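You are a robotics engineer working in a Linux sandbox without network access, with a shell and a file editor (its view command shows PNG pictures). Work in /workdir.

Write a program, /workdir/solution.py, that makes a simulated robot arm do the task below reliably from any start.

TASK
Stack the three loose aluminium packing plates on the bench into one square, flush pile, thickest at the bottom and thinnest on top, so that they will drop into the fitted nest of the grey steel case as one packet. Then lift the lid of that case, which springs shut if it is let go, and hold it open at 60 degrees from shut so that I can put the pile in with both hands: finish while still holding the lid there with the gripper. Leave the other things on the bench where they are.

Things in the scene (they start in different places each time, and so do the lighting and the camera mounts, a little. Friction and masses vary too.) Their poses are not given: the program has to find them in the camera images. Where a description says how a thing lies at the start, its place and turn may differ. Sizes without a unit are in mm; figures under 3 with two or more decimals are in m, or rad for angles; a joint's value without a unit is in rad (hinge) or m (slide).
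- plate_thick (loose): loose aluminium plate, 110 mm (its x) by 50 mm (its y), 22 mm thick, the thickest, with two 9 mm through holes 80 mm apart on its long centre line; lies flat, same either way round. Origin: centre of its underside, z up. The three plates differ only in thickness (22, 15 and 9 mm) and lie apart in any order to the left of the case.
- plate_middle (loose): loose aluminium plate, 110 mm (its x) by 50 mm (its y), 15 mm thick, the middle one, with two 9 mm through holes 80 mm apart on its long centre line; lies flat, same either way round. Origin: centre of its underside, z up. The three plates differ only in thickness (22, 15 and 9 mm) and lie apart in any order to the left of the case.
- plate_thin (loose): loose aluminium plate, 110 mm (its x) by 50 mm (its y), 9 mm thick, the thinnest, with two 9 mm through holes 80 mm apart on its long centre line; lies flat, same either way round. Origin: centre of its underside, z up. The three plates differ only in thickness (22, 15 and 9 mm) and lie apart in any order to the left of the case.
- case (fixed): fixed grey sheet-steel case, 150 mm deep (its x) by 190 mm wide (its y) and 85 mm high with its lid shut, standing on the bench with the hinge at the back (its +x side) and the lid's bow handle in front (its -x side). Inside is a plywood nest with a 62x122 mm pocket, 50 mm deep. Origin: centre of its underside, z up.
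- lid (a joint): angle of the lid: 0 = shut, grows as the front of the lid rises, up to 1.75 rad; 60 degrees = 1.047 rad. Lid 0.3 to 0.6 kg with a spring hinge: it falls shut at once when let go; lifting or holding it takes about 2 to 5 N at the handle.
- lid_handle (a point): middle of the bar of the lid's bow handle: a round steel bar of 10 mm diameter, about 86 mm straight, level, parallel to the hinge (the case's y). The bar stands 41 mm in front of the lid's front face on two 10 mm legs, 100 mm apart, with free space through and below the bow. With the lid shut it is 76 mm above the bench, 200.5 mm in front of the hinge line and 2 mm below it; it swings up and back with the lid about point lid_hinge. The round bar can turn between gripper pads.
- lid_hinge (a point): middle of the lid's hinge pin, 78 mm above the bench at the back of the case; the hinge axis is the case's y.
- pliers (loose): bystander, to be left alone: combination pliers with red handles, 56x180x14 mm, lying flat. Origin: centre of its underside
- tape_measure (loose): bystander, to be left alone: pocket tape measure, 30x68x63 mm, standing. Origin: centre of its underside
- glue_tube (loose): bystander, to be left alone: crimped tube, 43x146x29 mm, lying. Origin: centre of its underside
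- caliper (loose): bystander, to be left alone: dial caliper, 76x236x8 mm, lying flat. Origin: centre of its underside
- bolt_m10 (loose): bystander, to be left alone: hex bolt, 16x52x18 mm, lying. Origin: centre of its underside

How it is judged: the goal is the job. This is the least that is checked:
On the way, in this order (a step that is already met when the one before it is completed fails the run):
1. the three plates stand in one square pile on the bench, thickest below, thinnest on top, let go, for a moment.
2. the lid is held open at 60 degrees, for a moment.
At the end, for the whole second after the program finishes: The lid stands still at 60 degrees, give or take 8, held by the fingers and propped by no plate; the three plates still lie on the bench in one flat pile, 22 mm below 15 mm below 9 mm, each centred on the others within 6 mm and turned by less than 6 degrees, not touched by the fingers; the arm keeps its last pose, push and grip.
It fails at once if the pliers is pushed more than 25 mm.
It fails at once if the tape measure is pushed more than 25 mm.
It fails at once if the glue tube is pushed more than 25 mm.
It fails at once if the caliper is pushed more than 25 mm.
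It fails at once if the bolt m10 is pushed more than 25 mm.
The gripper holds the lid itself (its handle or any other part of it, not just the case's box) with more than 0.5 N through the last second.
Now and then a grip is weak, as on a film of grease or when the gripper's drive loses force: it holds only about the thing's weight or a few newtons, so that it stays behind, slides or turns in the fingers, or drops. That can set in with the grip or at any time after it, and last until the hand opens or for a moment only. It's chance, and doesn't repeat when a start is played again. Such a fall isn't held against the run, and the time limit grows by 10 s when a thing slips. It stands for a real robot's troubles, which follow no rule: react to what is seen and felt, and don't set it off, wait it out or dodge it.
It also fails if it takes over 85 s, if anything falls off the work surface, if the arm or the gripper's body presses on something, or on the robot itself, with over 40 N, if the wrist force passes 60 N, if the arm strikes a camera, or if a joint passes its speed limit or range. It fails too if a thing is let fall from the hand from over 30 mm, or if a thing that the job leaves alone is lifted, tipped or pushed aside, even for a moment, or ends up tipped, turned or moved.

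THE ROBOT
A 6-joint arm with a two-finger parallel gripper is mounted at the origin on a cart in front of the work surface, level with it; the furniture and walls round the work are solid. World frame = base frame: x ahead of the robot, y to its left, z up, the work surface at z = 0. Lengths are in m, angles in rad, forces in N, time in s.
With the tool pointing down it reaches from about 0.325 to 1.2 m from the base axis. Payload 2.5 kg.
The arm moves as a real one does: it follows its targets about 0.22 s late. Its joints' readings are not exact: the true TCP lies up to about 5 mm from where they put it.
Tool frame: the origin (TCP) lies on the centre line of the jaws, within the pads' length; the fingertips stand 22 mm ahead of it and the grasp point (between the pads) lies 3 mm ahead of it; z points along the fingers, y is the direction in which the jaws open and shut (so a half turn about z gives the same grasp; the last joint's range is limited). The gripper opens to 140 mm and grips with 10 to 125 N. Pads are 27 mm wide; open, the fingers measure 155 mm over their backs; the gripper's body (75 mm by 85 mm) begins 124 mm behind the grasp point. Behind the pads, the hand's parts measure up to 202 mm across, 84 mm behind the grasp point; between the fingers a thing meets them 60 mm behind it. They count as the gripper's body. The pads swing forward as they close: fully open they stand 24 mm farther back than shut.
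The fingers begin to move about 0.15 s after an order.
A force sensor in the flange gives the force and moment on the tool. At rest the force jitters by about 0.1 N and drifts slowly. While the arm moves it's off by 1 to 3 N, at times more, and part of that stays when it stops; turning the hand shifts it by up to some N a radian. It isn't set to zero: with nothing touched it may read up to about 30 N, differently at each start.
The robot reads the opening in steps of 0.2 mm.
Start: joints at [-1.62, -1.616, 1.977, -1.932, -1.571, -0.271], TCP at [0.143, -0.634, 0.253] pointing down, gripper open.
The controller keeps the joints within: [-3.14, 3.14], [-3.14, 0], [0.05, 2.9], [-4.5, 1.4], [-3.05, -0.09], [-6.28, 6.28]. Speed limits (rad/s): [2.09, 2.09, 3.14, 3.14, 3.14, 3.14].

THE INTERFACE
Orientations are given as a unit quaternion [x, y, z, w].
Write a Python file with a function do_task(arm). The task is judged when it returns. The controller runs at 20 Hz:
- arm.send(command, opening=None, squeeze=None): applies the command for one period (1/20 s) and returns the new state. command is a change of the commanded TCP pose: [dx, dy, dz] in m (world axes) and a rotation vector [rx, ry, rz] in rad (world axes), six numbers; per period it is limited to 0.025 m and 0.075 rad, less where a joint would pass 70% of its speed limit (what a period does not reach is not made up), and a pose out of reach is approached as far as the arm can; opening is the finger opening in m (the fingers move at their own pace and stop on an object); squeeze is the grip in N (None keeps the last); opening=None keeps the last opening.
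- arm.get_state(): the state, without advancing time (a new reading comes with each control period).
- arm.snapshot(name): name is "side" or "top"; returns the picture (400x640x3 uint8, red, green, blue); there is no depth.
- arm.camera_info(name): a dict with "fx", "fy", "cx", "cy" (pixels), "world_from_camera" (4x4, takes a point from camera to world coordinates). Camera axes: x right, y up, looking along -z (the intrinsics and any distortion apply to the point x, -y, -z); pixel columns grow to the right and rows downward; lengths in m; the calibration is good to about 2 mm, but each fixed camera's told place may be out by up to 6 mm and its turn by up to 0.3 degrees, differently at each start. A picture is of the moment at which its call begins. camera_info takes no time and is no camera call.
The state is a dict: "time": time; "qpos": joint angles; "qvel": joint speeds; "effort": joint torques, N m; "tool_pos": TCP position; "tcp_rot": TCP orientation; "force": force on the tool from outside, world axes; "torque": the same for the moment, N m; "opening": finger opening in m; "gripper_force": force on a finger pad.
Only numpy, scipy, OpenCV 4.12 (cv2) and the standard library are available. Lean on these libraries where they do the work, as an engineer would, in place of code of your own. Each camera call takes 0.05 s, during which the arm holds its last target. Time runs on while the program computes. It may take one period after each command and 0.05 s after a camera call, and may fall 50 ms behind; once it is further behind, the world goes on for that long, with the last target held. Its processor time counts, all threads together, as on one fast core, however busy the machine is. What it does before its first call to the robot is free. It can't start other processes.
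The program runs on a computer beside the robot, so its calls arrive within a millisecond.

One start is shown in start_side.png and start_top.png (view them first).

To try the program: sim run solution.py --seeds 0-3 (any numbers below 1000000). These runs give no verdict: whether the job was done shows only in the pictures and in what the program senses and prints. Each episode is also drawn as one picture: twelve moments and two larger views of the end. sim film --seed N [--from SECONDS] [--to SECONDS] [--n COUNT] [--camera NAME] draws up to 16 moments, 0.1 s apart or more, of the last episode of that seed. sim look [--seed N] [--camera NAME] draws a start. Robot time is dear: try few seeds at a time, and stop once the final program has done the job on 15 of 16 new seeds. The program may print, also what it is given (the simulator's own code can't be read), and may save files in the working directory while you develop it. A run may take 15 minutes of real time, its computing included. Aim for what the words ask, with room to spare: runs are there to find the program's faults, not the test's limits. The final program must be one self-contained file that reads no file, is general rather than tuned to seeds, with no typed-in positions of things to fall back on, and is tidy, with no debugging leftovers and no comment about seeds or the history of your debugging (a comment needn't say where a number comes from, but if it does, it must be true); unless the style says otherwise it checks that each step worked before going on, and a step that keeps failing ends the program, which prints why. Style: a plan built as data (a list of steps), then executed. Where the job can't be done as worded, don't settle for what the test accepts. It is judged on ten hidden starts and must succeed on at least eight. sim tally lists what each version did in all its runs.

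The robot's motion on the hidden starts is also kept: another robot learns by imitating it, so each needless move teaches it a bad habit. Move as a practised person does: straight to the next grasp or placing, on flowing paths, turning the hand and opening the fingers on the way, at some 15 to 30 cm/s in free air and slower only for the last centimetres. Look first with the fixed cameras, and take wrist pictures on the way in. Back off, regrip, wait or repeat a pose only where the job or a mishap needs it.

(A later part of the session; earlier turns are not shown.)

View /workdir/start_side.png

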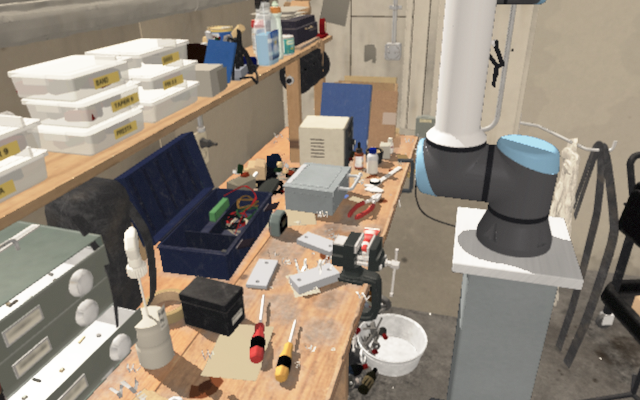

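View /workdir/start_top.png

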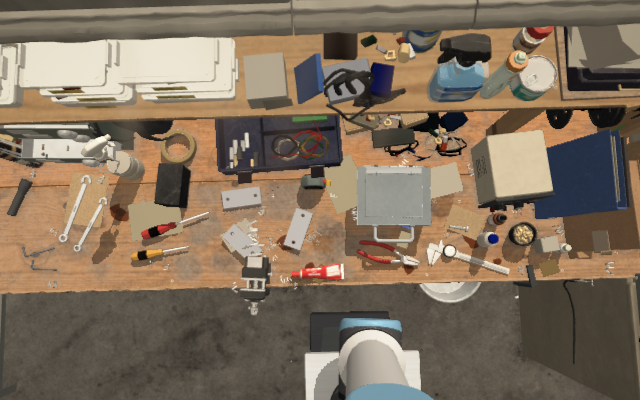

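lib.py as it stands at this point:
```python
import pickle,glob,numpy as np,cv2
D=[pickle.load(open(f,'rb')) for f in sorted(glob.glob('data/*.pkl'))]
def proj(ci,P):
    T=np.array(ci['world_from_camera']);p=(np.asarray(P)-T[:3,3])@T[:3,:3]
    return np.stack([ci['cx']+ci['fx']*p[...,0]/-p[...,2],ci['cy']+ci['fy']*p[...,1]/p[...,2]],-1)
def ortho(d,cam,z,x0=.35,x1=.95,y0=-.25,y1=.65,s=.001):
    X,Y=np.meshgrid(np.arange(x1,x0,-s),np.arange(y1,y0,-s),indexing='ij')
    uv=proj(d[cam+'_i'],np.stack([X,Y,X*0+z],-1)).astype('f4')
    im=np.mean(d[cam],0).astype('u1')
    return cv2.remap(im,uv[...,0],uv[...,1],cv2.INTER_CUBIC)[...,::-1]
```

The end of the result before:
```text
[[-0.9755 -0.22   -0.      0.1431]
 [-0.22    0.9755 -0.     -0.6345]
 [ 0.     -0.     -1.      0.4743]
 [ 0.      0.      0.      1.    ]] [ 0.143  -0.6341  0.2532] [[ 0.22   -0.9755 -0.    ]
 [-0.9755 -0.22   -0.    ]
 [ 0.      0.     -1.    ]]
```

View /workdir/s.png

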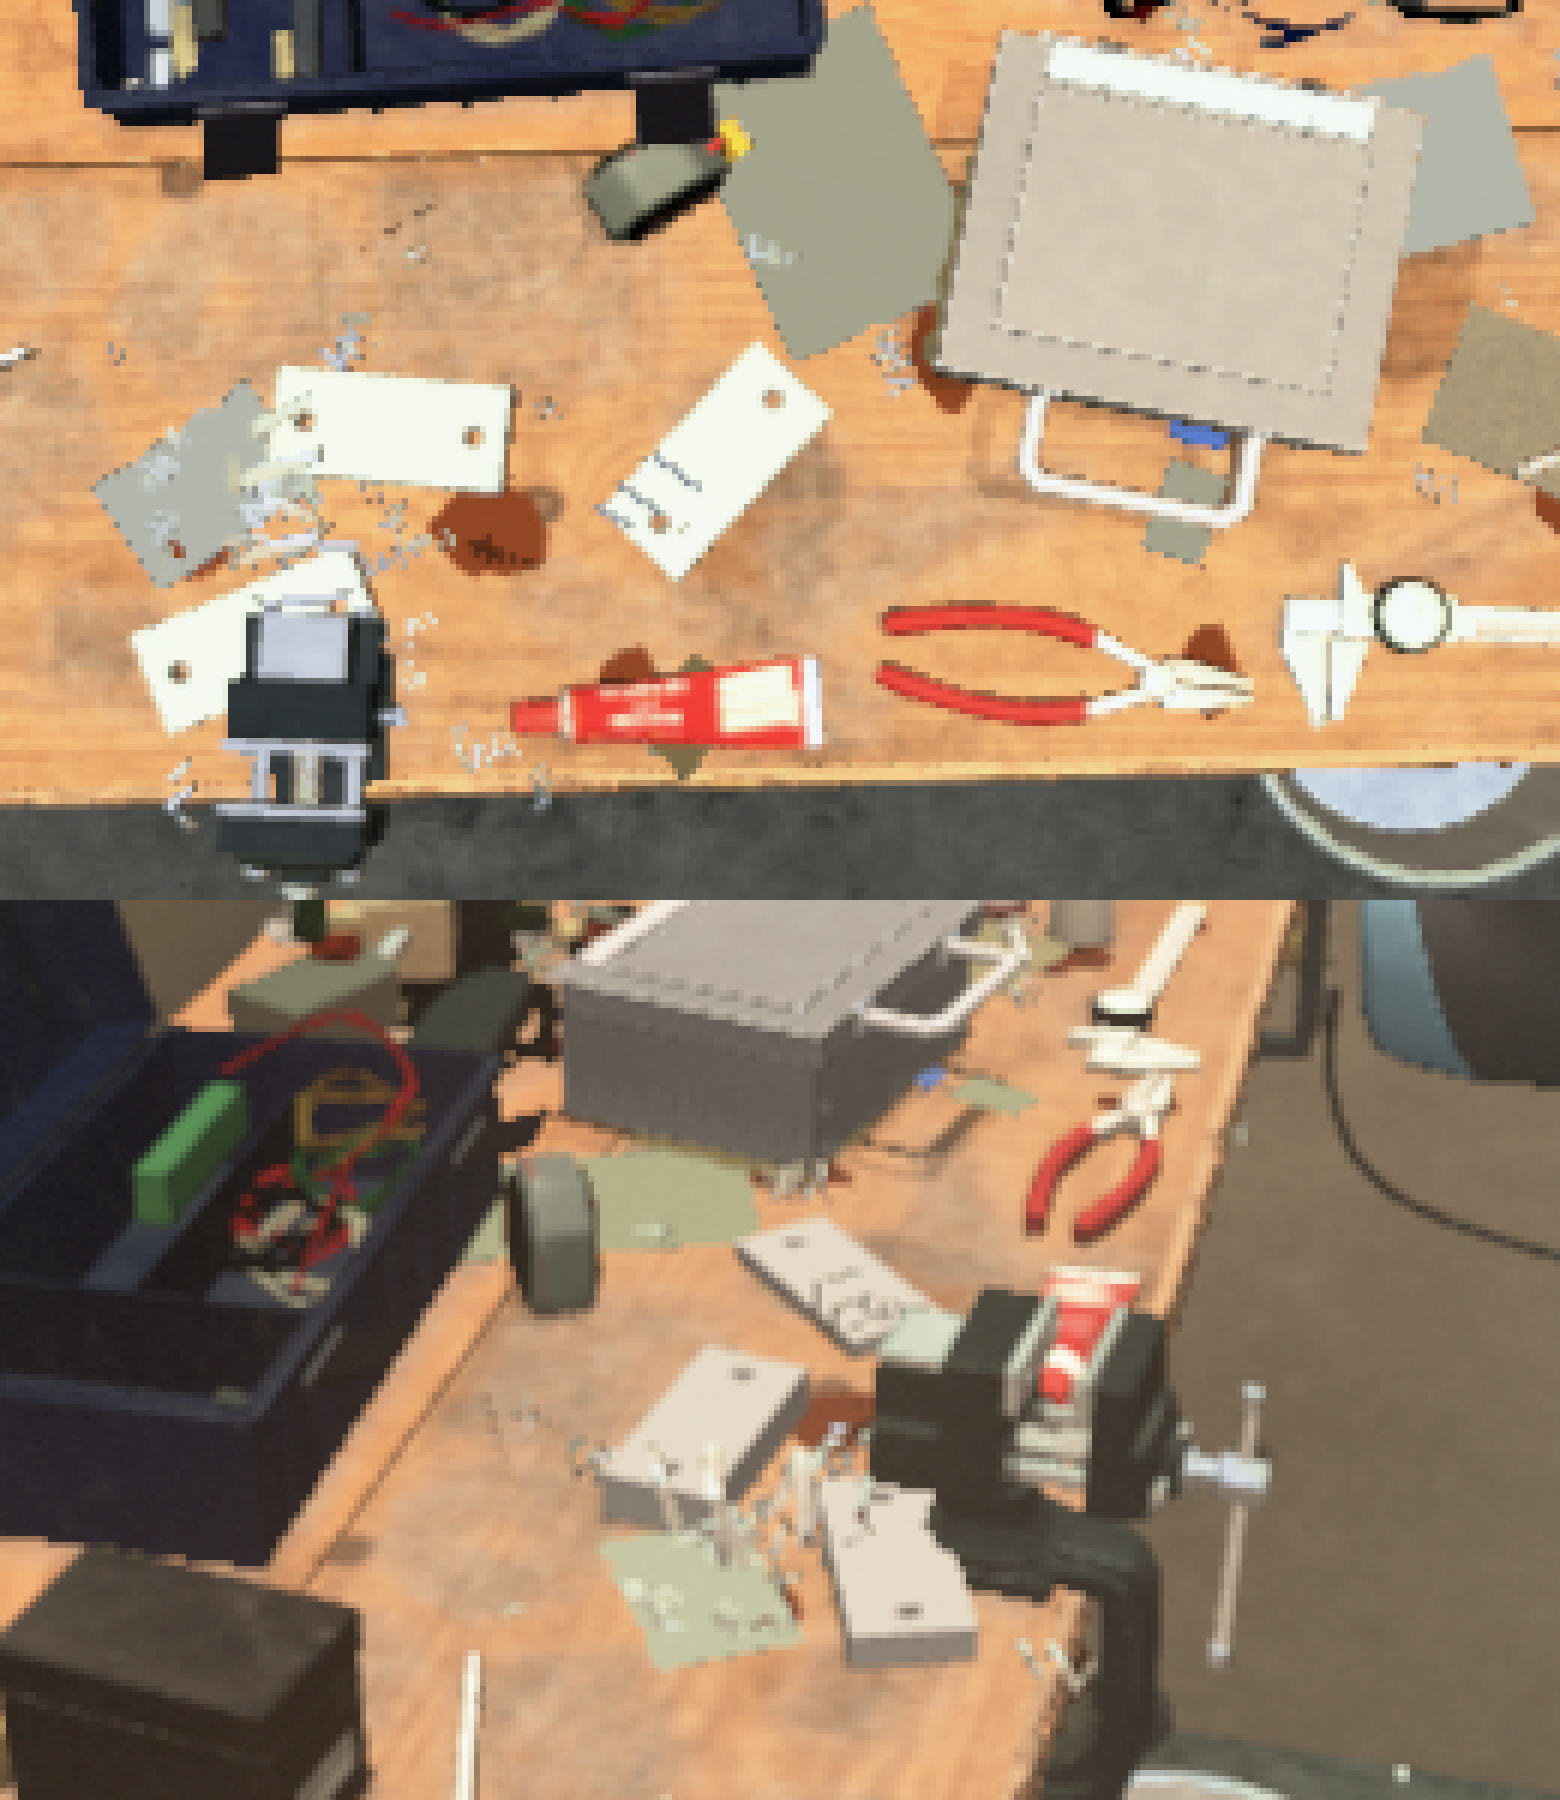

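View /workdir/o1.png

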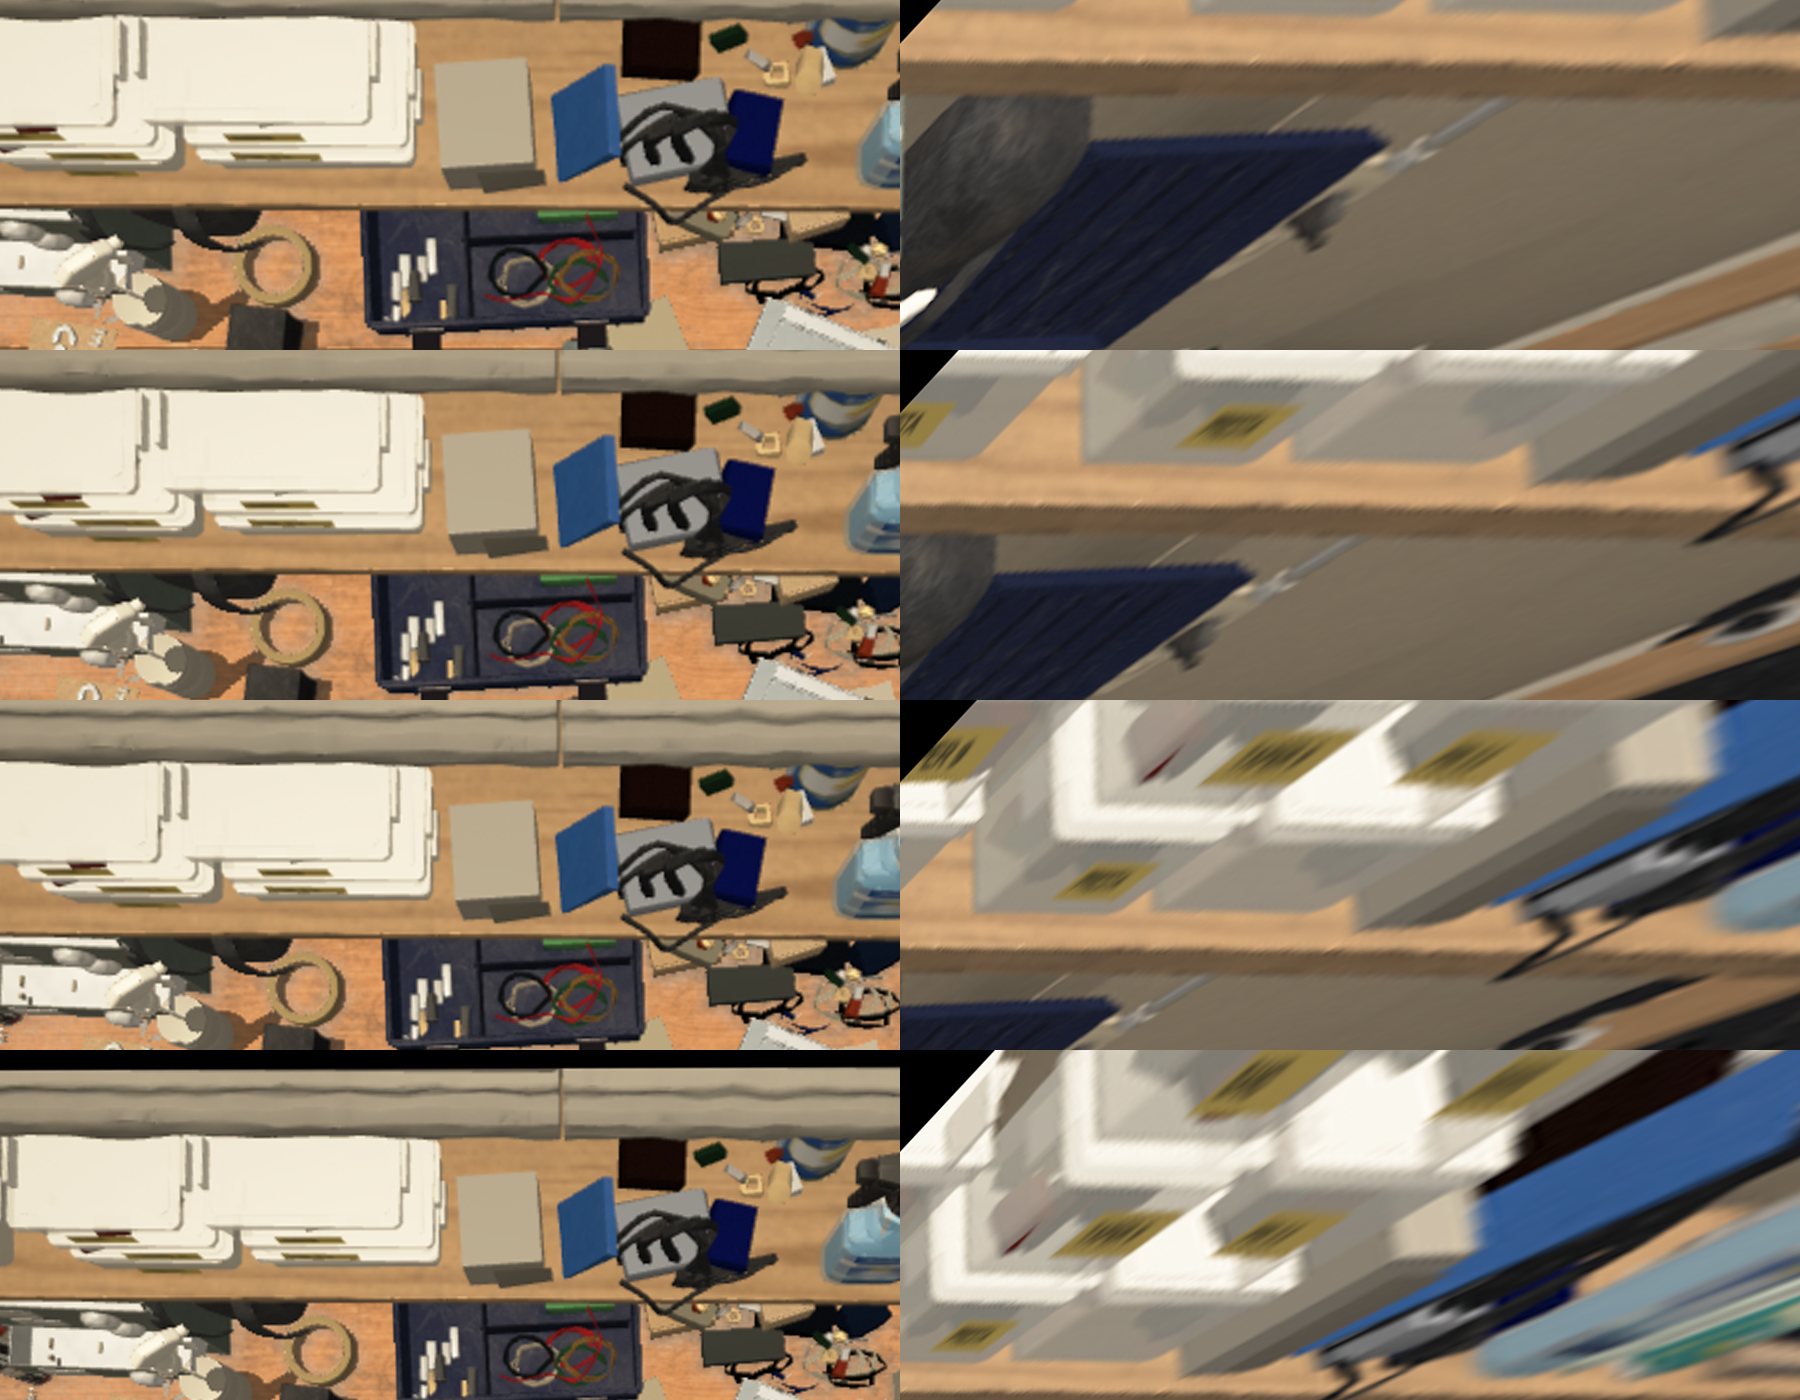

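```bash
cd /workdir; python3 -c "
from lib import *
o=[np.hstack([ortho(D[i],'top',.085,.45,.75,-.2,.1,.0005),ortho(D[i],'side',.085,.45,.75,-.2,.1,.0005),ortho(D[i],'top',.076,.45,.75,-.2,.1,.0005)]) for i in (8,15)]
cv2.imwrite('o1.png',np.vstack(o))
"
```

View /workdir/o1.png

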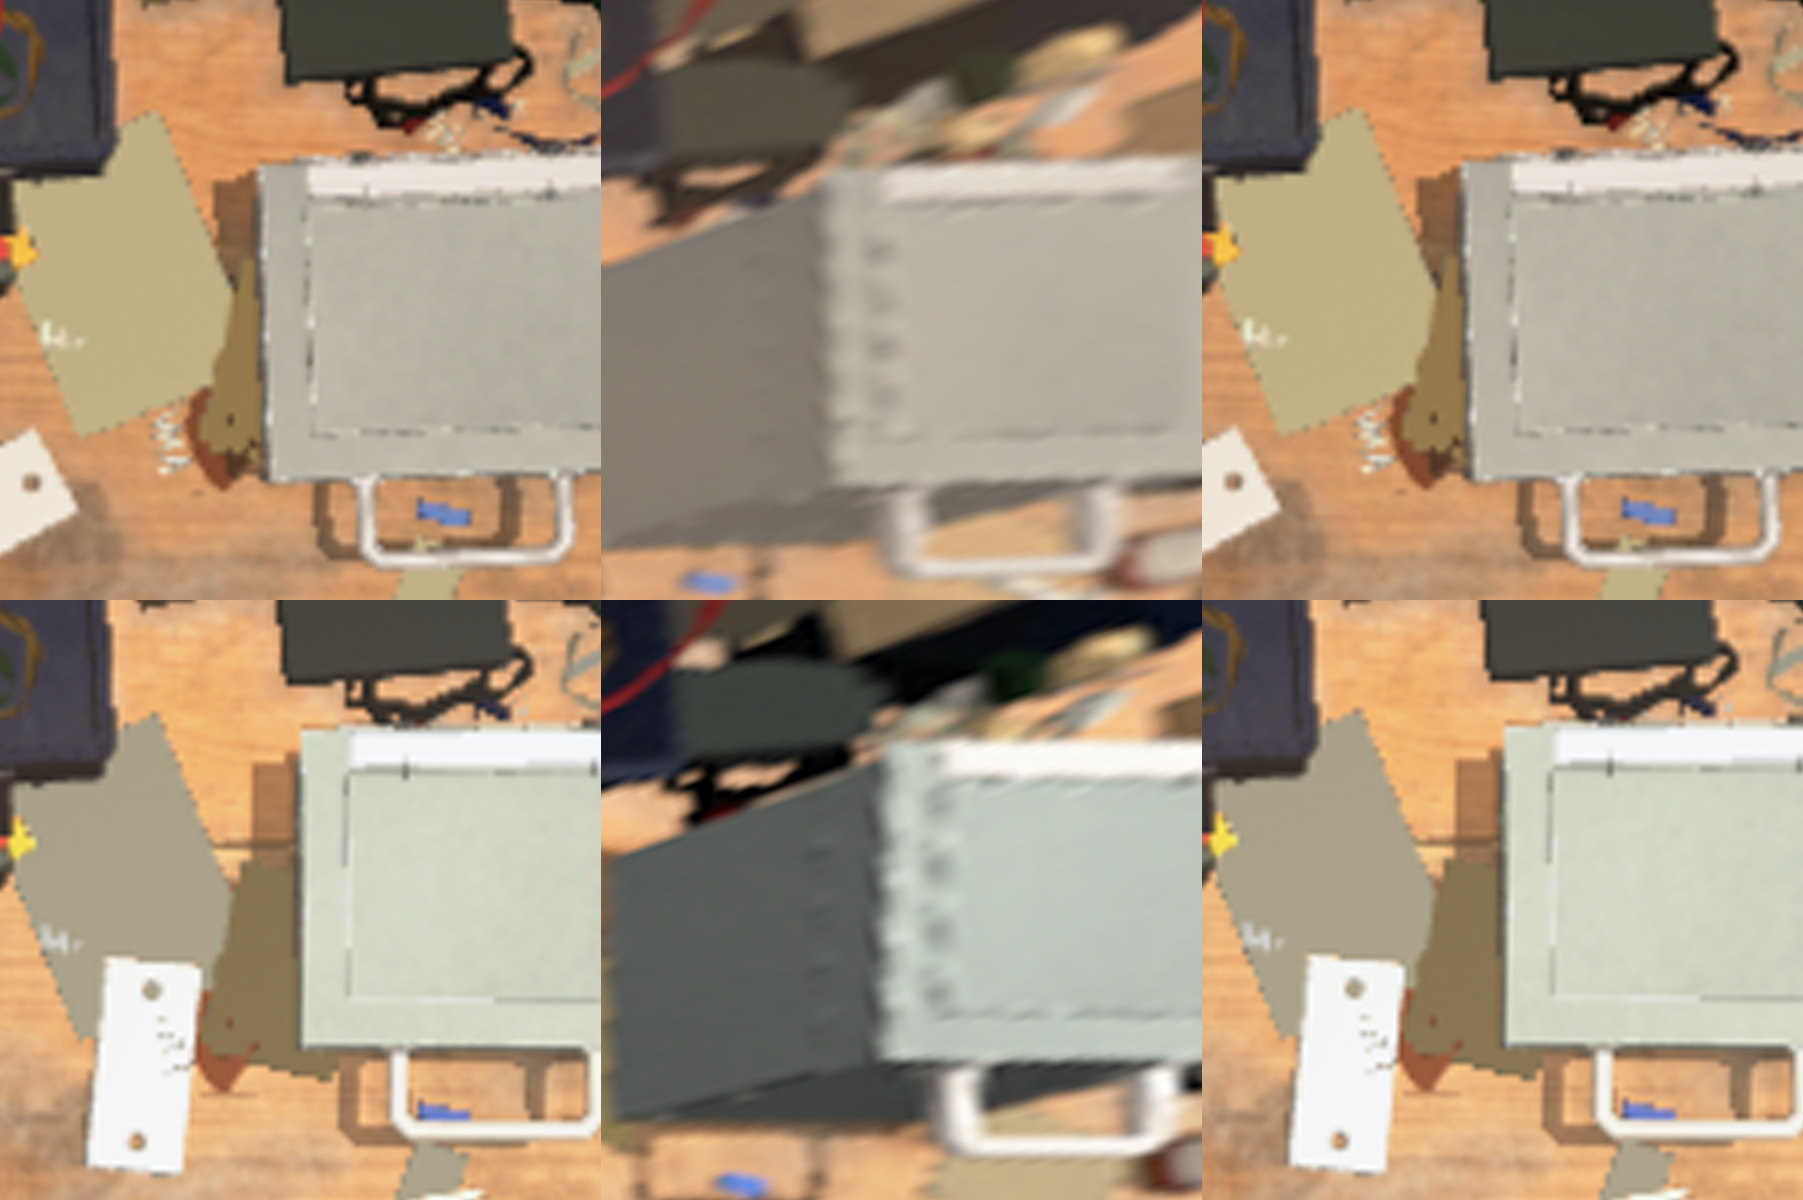

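```bash
cd /workdir; cat > part1.py <<'E'
"""Stack three packing plates into a flush pile, then hold the lid of the case open at 60 degrees.

Plates and case are found by fitting their edges in both fixed cameras. The job itself is a list
of steps (see make_plan); each step has an action and a check, and is repeated if the check fails.
"""
from dataclasses import dataclass, field, replace
from itertools import permutations

import cv2
import numpy as np
from scipy.interpolate import BSpline
from scipy.optimize import least_squares
from scipy.spatial.transform import Rotation, Slerp

cv2.setNumThreads(1)

PLATE_LENGTH, PLATE_WIDTH = 0.110, 0.050
THICKNESS = {"thick": 0.022, "middle": 0.015, "thin": 0.009}
LID_DEPTH, LID_WIDTH, LID_TOP = 0.156, 0.196, 0.085
BAR = np.array([-0.119, 0.0, 0.076])            # middle of the handle's bar, in the case's frame
HINGE = BAR + [0.2005, 0.0, 0.002]
BAR_RADIUS = 0.005
LID_ANGLE = np.radians(60)
BENCH = ((0.32, 0.76), (-0.40, 0.70))           # x and y range of the bench that is searched
UP = np.array([0.0, 0.0, 1.0])


class Failure(Exception):
    """The job cannot go on."""


def heading(yaw):
    return np.array([np.cos(yaw), np.sin(yaw), 0.0])


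def turn(yaw):
    c, s = np.cos(yaw), np.sin(yaw)
    return np.array([[c, -s, 0.0], [s, c, 0.0], [0.0, 0.0, 1.0]])


def half_turn_wrap(angle):
    return (angle + np.pi / 2) % np.pi - np.pi / 2


def unit(v):
    return v / np.maximum(np.linalg.norm(v, axis=-1, keepdims=True), 1e-12)


# ---------------------------------------------------------------- cameras and edge fitting

BRIGHT, GREY = 0, 1     # channels in which metal stands out from the wooden bench


@dataclass
class Camera:
    focal: np.ndarray
    centre: np.ndarray
    rot: np.ndarray
    pos: np.ndarray

    @classmethod
    def from_info(cls, info):
        pose = np.array(info["world_from_camera"], float)
        return cls(np.array([info["fx"], -info["fy"]]), np.array([info["cx"], info["cy"]]),
                   pose[:3, :3], pose[:3, 3])

    def project(self, points):
        p = (points - self.pos) @ self.rot
        return self.centre - self.focal * p[..., :2] / p[..., 2:]

    def corrected(self, error):
        rot = Rotation.from_rotvec(error[3:]).as_matrix() @ self.rot
        return replace(self, rot=rot, pos=self.pos + error[:3])


@dataclass
class View:
    camera: Camera
    image: np.ndarray       # channels BRIGHT and GREY

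    @classmethod
    def from_picture(cls, camera, picture):
        red, _, blue = cv2.split(cv2.GaussianBlur(picture.astype(np.float32), (3, 3), 0.5))
        return cls(camera, cv2.merge([blue / 100, 2 * (blue + 10) / (red + 10)]))

    def at(self, pixels):
        return cv2.remap(self.image, pixels.astype(np.float32), None, cv2.INTER_LINEAR,
                         borderMode=cv2.BORDER_REPLICATE)


@dataclass
class Box:
    """A plate, or the case: x, y and yaw, and the heights of its top and its underside."""
    pose: np.ndarray
    top: float
    bottom: float = 0.0
    size: tuple = (PLATE_LENGTH, PLATE_WIDTH)
    has_bow: bool = False

    @property
    def centre(self):
        return np.array([self.pose[0], self.pose[1], 0.0])

    @property
    def yaw(self):
        return self.pose[2]

    def to_world(self, points):
        return points @ turn(self.yaw).T + self.centre

    def to_local(self, points):
        return (points - self.centre) @ turn(self.yaw)

    def edges(self, eye):
        """Rows of point, tangent, outward direction and channel along the edges seen from eye."""
        eye, rows = self.to_local(eye), []

        def add(middle, tangent, length, outward, channel):
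            steps = np.arange(0.004 - length / 2, length / 2 - 0.003, 0.004)[:, None]
            rest = np.tile(np.r_[tangent, outward, channel], (len(steps), 1))
            rows.append(np.hstack([middle + steps * tangent, rest]))

        for axis in (0, 1):
            for sign in (-1, 1):
                outward, tangent = sign * np.eye(3)[axis], np.eye(3)[1 - axis]
                middle, length = outward * self.size[axis] / 2, self.size[1 - axis]
                add(middle + self.top * UP, tangent, length, outward, BRIGHT)
                if not self.has_bow and unit(eye - middle) @ outward > 0.3:
                    add(middle + self.bottom * UP, tangent, length, outward, GREY)
        if self.has_bow:
            rods = [(BAR, 1, 0.080), (BAR + [0.022, 0.05, 0], 0, 0.030), (BAR + [0.022, -0.05, 0], 0, 0.030)]
            for middle, axis, length in rods:
                tangent = np.eye(3)[axis]
                across = unit(np.cross(tangent, eye - middle))
                for outward in (across, -across):
                    add(middle + BAR_RADIUS * outward, tangent, length, outward, BRIGHT)
        return np.vstack(rows)


@dataclass
class Matches:
    """Edge points of a box (in its own frame) and where they were found in one picture."""
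    points: np.ndarray
    normals: np.ndarray
    offsets: np.ndarray
    sought: int

    def residuals(self, camera, box):
        return np.sum(camera.project(box.to_world(self.points)) * self.normals, 1) - self.offsets


def match_edges(view, box, reach):
    """Looks for each edge point of the box up to reach pixels to either side of where it should be."""
    edges = box.edges(view.camera.pos)
    points = edges[:, :3]
    pixels, along, out = (view.camera.project(box.to_world(p)) for p in
                          (points, points + 1e-3 * edges[:, 3:6], points + 1e-3 * edges[:, 6:9]))
    normals = unit((along - pixels)[:, ::-1] * [1, -1])
    normals *= np.sign(np.sum(normals * (out - pixels), 1))[:, None]
    pitch = 0.25
    steps = np.arange(-reach - 1, reach + 1.01, pitch)
    rows = np.arange(len(points))
    profile = view.at(pixels[:, None] + steps[:, None] * normals[:, None])[rows, :, edges[:, 9].astype(int)]
    fall = profile[:, :-6] - profile[:, 6:]
    steps = steps[3:-3]
    best = np.argmax(fall[:, 1:-1] * np.exp(-0.5 * (steps[1:-1] / (1.5 * reach)) ** 2), 1) + 1
    before, peak, after = (fall[rows, best + k] for k in (-1, 0, 1))
    found = (peak > 0.14) & (peak >= before - 0.01) & (peak >= after - 0.01)
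    shift = steps[best] + pitch * np.clip(0.5 * (after - before) / np.maximum(2 * peak - before - after, 1e-6), -1, 1)
    offsets = np.sum(pixels * normals, 1) + shift
    return Matches(points[found], normals[found], offsets[found], len(points))


def support(view, box):
    """The share of the box's edges that the picture shows where they should be."""
    matches = match_edges(view, box, 1.5)
    return np.sum(np.exp(-0.5 * (matches.residuals(view.camera, box) / 0.5) ** 2)) / matches.sought


def fit_box(views, box, reaches=(3.0, 1.5)):
    """Moves the box in x, y and yaw until its edges lie on those in the pictures."""
    for reach in reaches:
        matches = [match_edges(view, box, reach) for view in views]

        def residuals(step):
            moved = replace(box, pose=box.pose + step)
            return np.concatenate([m.residuals(v.camera, moved) for m, v in zip(matches, views)]
                                  + [step / [0.01, 0.01, 0.2]])

        step = least_squares(residuals, np.zeros(3), loss="cauchy", f_scale=reach / 4,
                             x_scale=[0.002, 0.002, 0.04], max_nfev=6).x
        box = replace(box, pose=box.pose + step)
    return box


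def adjust_cameras(views, boxes, seen):
    """Corrects both cameras' poses and the boxes until the two pictures agree.

    seen[i][k] is box k as it fits view i alone. Returns the corrected views and boxes.
    """
    matches = [[match_edges(view, box, 1.5) for box in row] for view, row in zip(views, seen)]
    spread = np.tile([0.003] * 3 + [0.0025] * 3, 2)
    scale = np.r_[spread, np.tile([0.003, 0.003, 0.03], len(boxes))]

    def unpack(x):
        x = x * scale
        return ([v.camera.corrected(e) for v, e in zip(views, x[:12].reshape(2, 6))],
                [replace(b, pose=b.pose + d) for b, d in zip(boxes, x[12:].reshape(-1, 3))])

    def residuals(x):
        cameras, moved = unpack(x)
        r = np.concatenate([m.residuals(c, b) for c, row in zip(cameras, matches) for m, b in zip(row, moved)])
        return np.r_[r / (1 + r * r) ** 0.25, 2 * x[:12]]

    cameras, boxes = unpack(least_squares(residuals, np.zeros(len(scale)), max_nfev=7).x)
    return [replace(v, camera=c) for v, c in zip(views, cameras)], boxes


# ---------------------------------------------------------------- finding things on the bench

def bench_grid(cell):
    x, y = np.meshgrid(np.arange(*BENCH[0], cell), np.arange(*BENCH[1], cell), indexing="ij")
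    return np.dstack([x, y, np.zeros_like(x)])


def search(view, box, yaws, cell, count, allowed=None):
    """The best places for a box of this shape in one view, by sliding its outline over the bench."""
    grid = bench_grid(cell)
    flat = cv2.GaussianBlur(view.at(view.camera.project(grid + box.top * UP))[..., BRIGHT], (0, 0), 0.8)
    slope = np.dstack(np.gradient(flat))
    slope /= np.linalg.norm(slope, axis=2, keepdims=True) + 0.08
    slope = cv2.split(slope)
    edges = replace(box, pose=np.zeros(3)).edges(10 * UP)
    radius = int(np.linalg.norm(edges[:, :2], axis=1).max() / cell) + 1
    scores = []
    for yaw in yaws:
        cells = np.rint((edges[:, :3] @ turn(yaw).T)[:, :2] / cell).astype(int) + radius
        kernel = np.zeros((2 * radius + 1, 2 * radius + 1, 2), np.float32)
        np.add.at(kernel, tuple(cells.T), -(edges[:, 6:9] @ turn(yaw).T)[:, :2] / len(edges))
        scores.append(sum(cv2.filter2D(s, -1, k) for s, k in zip(slope, cv2.split(kernel))))
    best, best_yaw = np.max(scores, 0), yaws[np.argmax(scores, 0)]
    if allowed is not None:
        best[~allowed(grid)] = -1
    found = []
    for _ in range(count):
        i, j = np.unravel_index(np.argmax(best), best.shape)
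        found.append(replace(box, pose=np.r_[grid[i, j, :2], best_yaw[i, j]]))
        cv2.circle(best, (int(j), int(i)), int(0.03 / cell), -1, -1)
    return found


def plate_candidates(views, case, count):
    """Places left of the case that look like a plate in the top view, each fitted to that view."""
    def left_of_case(grid):
        return case.to_local(grid)[..., 1] > LID_WIDTH / 2 + 0.02

    shape = Box(np.zeros(3), THICKNESS["middle"])
    found = search(views[0], shape, np.radians(np.arange(0, 180, 6)), 0.003, count, left_of_case)
    return [fit_box(views[:1], box) for box in found]


def at_height(box, camera, bottom, top):
    """The box with other heights, its top face staying on the same line of sight."""
    ray = box.centre + box.top * UP - camera.pos
    centre = camera.pos + ray * (top - camera.pos[2]) / ray[2]
    return replace(box, pose=np.r_[centre[:2], box.yaw], bottom=bottom, top=top)


def best_shift(view, box, span):
    """The box fitted to one view whose camera may be out by up to span."""
    edges = box.edges(view.camera.pos)
    steps = np.arange(-span, span + 1e-6, 0.002)
    shifts = np.array([[x, y, 0.0] for x in steps for y in steps])
    inner, outer = (view.at(view.camera.project(box.to_world(edges[:, :3] + d * edges[:, 6:9]) + shifts[:, None]))
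                    for d in (-0.003, 0.003))
    shift = shifts[np.argmax(np.clip((inner - outer)[..., BRIGHT], -0.2, 0.5).sum(1))]
    return fit_box([view], replace(box, pose=box.pose + shift))


def survey(views):
    """Finds the case and the three plates. Returns the corrected views, the case and the plates by name."""
    top, side = views
    lid = Box(np.zeros(3), LID_TOP, size=(LID_DEPTH, LID_WIDTH), has_bow=True)
    case = fit_box([top], search(top, lid, np.radians(np.arange(-60, 61, 4)), 0.004, 1)[0], (3.0, 2.0, 1.5))
    seen = [[case], [best_shift(side, case, 0.024)]]
    rough, (case,) = adjust_cameras(views, [case], seen)

    candidates = plate_candidates(rough, case, 6)
    trials = {}
    for k, candidate in enumerate(candidates):
        for name, thickness in THICKNESS.items():
            box = at_height(candidate, rough[0].camera, 0.0, thickness)
            in_side = fit_box(rough[1:], box)
            mismatch = np.linalg.norm(in_side.centre - box.centre)
            score = support(rough[0], box) + support(rough[1], in_side) - 0.02 * min(mismatch / 0.004, 3) ** 2
            trials[k, name] = score, box, in_side

    def total(choice):
        centres = np.array([candidates[k].centre for k in choice])
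        apart = np.linalg.norm(centres - np.roll(centres, 1, 0), axis=1).min() > PLATE_WIDTH
        return apart * sum(trials[k, name][0] for k, name in zip(choice, THICKNESS))

    choice = max(permutations(range(len(candidates)), 3), key=total)
    DBG.update(trials=trials,choice=choice,tot=sorted(map(total,permutations(range(len(candidates)), 3)))[-2:])
    _, in_top, in_side = zip(*(trials[k, name] for k, name in zip(choice, THICKNESS)))
    boxes = [case, *in_top]
    views, boxes = adjust_cameras(rough, boxes, [boxes, [case, *in_side]])
    case, *plates = [fit_box(views, box, (1.5,)) for box in boxes]
    return views, case, dict(zip(THICKNESS, plates))
DBG={}
E
cat > t1.py <<'E'
from lib import *
from part1 import *
import time,sys
np.set_printoptions(precision=2,suppress=True,linewidth=150)
def draw(im,cam,boxes,roi,f=3):
    im=cv2.resize(im[roi[0]:roi[1],roi[2]:roi[3],::-1],None,fx=f,fy=f,interpolation=cv2.INTER_CUBIC)
    for b,c in boxes:
        for p in cam.project(b.to_world(b.edges(cam.pos)[:,:3])):
            cv2.circle(im,(int((p[0]-roi[2]+.5)*f),int((p[1]-roi[0]+.5)*f)),0,c,2)
    return im
if __name__=='__main__':
  o=[]
  for i,d in enumerate(D):
    if len(sys.argv)>1 and i<int(sys.argv[1]): continue
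    t=time.process_time()
    v0=[View.from_picture(Camera.from_info(d[n+'_i']),d[n][0]) for n in('top','side')]
    v,case,pl=survey(v0)
    t=time.process_time()-t
    print(i,'%.2fs'%t,'margin %.2f'%np.diff(DBG['tot'])[0],DBG['choice'],np.array([[support(w,b) for w in v] for b in [case,*pl.values()]]).ravel(),
      'dis',np.array([np.linalg.norm(fit_box(v[:1],b).centre-fit_box(v[1:],b).centre)*1e3 for b in [case,*pl.values()]]),'rest %.2f'%max(t[0] for (k,n),t in DBG['trials'].items() if k not in DBG['choice']), case.pose)
    bs=list(zip([case,*pl.values()],[(255,0,255),(0,0,255),(0,200,0),(255,0,0)]))
    o.append(np.hstack([draw(d['top'][0],v[0].camera,bs,(150,300,180,450),2),draw(d['side'][0],v[1].camera,bs,(155,305,220,390),2)]))
  o=o[-12:]
  cv2.imwrite('o1.png',np.vstack([np.hstack(o[i:i+2]) for i in range(0,12,2)]))
E
OMP_NUM_THREADS=1 OPENBLAS_NUM_THREADS=1 python3 t1.py
```

View /workdir/o1.png

```text
0 0.56s margin 0.52 (0, 1, 2) [0.58 0.59 0.93 0.87 0.94 0.92 0.85 0.76] dis [2.31 0.93 0.86 0.65] rest 1.04 [ 0.58 -0.16 -0.39]
1 0.52s margin 0.57 (0, 2, 1) [0.64 0.6  0.95 0.81 0.96 0.9  0.97 0.92] dis [0.94 0.83 0.46 0.23] rest 1.05 [ 0.57 -0.2   0.01]
2 0.53s margin 0.61 (0, 1, 2) [0.62 0.66 0.95 0.82 0.92 0.9  0.87 0.85] dis [1.55 0.12 0.61 0.63] rest 1.16 [ 0.6  -0.16 -0.16]
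3 0.52s margin 0.50 (2, 1, 0) [0.57 0.52 0.84 0.78 0.92 0.86 0.97 0.76] dis [2.45 0.37 0.54 0.56] rest 0.97 [ 0.56 -0.14 -0.14]
4 0.53s margin 0.52 (0, 2, 1) [0.67 0.62 0.98 0.86 0.89 0.84 0.92 0.87] dis [2.21 0.35 0.66 1.04] rest 0.94 [ 0.6  -0.11 -0.21]
5 0.54s margin 0.39 (0, 1, 2) [0.61 0.64 0.95 0.86 0.95 0.93 0.94 0.84] dis [0.78 0.64 0.71 0.82] rest 0.96 [ 0.61 -0.16  0.13]
6 0.57s margin 0.56 (2, 0, 1) [0.69 0.59 0.93 0.66 0.95 0.9  0.94 0.81] dis [1.8  0.36 0.78 0.58] rest 1.02 [ 0.56 -0.15 -0.24]
7 0.54s margin 0.55 (1, 2, 0) [0.63 0.59 0.96 0.82 0.85 0.69 0.97 0.73] dis [1.54 0.34 0.12 0.49] rest 0.82 [ 0.59 -0.1  -0.15]
8 0.55s margin 0.47 (2, 1, 0) [0.64 0.67 0.95 0.88 0.96 0.93 0.95 0.84] dis [2.16 0.34 1.12 0.2 ] rest 0.77 [ 0.59 -0.13  0.04]
9 0.81s margin 0.48 (1, 2, 0) [0.59 0.57 0.93 0.76 0.69 0.72 0.96 0.78] dis [1.88 0.08 0.5  0.58] rest 1.05 [ 0.58 -0.12 -0.22]
10 0.65s margin 0.35 (2, 0, 1) [0.57 0.48 0.69 0.49 0.96 0.78 0.93 0.77] dis [0.55 0.88 0.81 0.88] rest 0.77 [ 0.59 -0.13  0.08]
11 0.61s margin 0.52 (0, 1, 2) [0.6  0.61 0.96 0.82 0.96 0.91 0.89 0.81] dis [2.63 1.26 0.33 1.56] rest 0.98 [ 0.6  -0.1   0.39]
12 0.52s margin 0.33 (0, 2, 1) [0.67 0.53 0.96 0.91 0.68 0.77 0.86 0.64] dis [2.39 0.07 0.95 0.41] rest 1.04 [ 0.57 -0.15 -0.5 ]
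13 0.74s margin 0.58 (0, 2, 1) [0.57 0.56 0.87 0.63 0.87 0.87 0.95 0.89] dis [2.32 0.12 1.12 0.44] rest 1.04 [ 0.56 -0.16  0.21]
14 0.81s margin 0.51 (0, 1, 2) [0.65 0.61 0.97 0.68 0.96 0.94 0.95 0.89] dis [1.72 0.35 0.23 0.4 ] rest 1.13 [ 0.55 -0.15 -0.14]
15 0.81s margin 0.46 (1, 0, 2) [0.71 0.62 0.95 0.84 0.95 0.88 0.89 0.88] dis [1.36 1.01 0.18 0.54] rest 1.08 [ 0.6  -0.15  0.  ]
```

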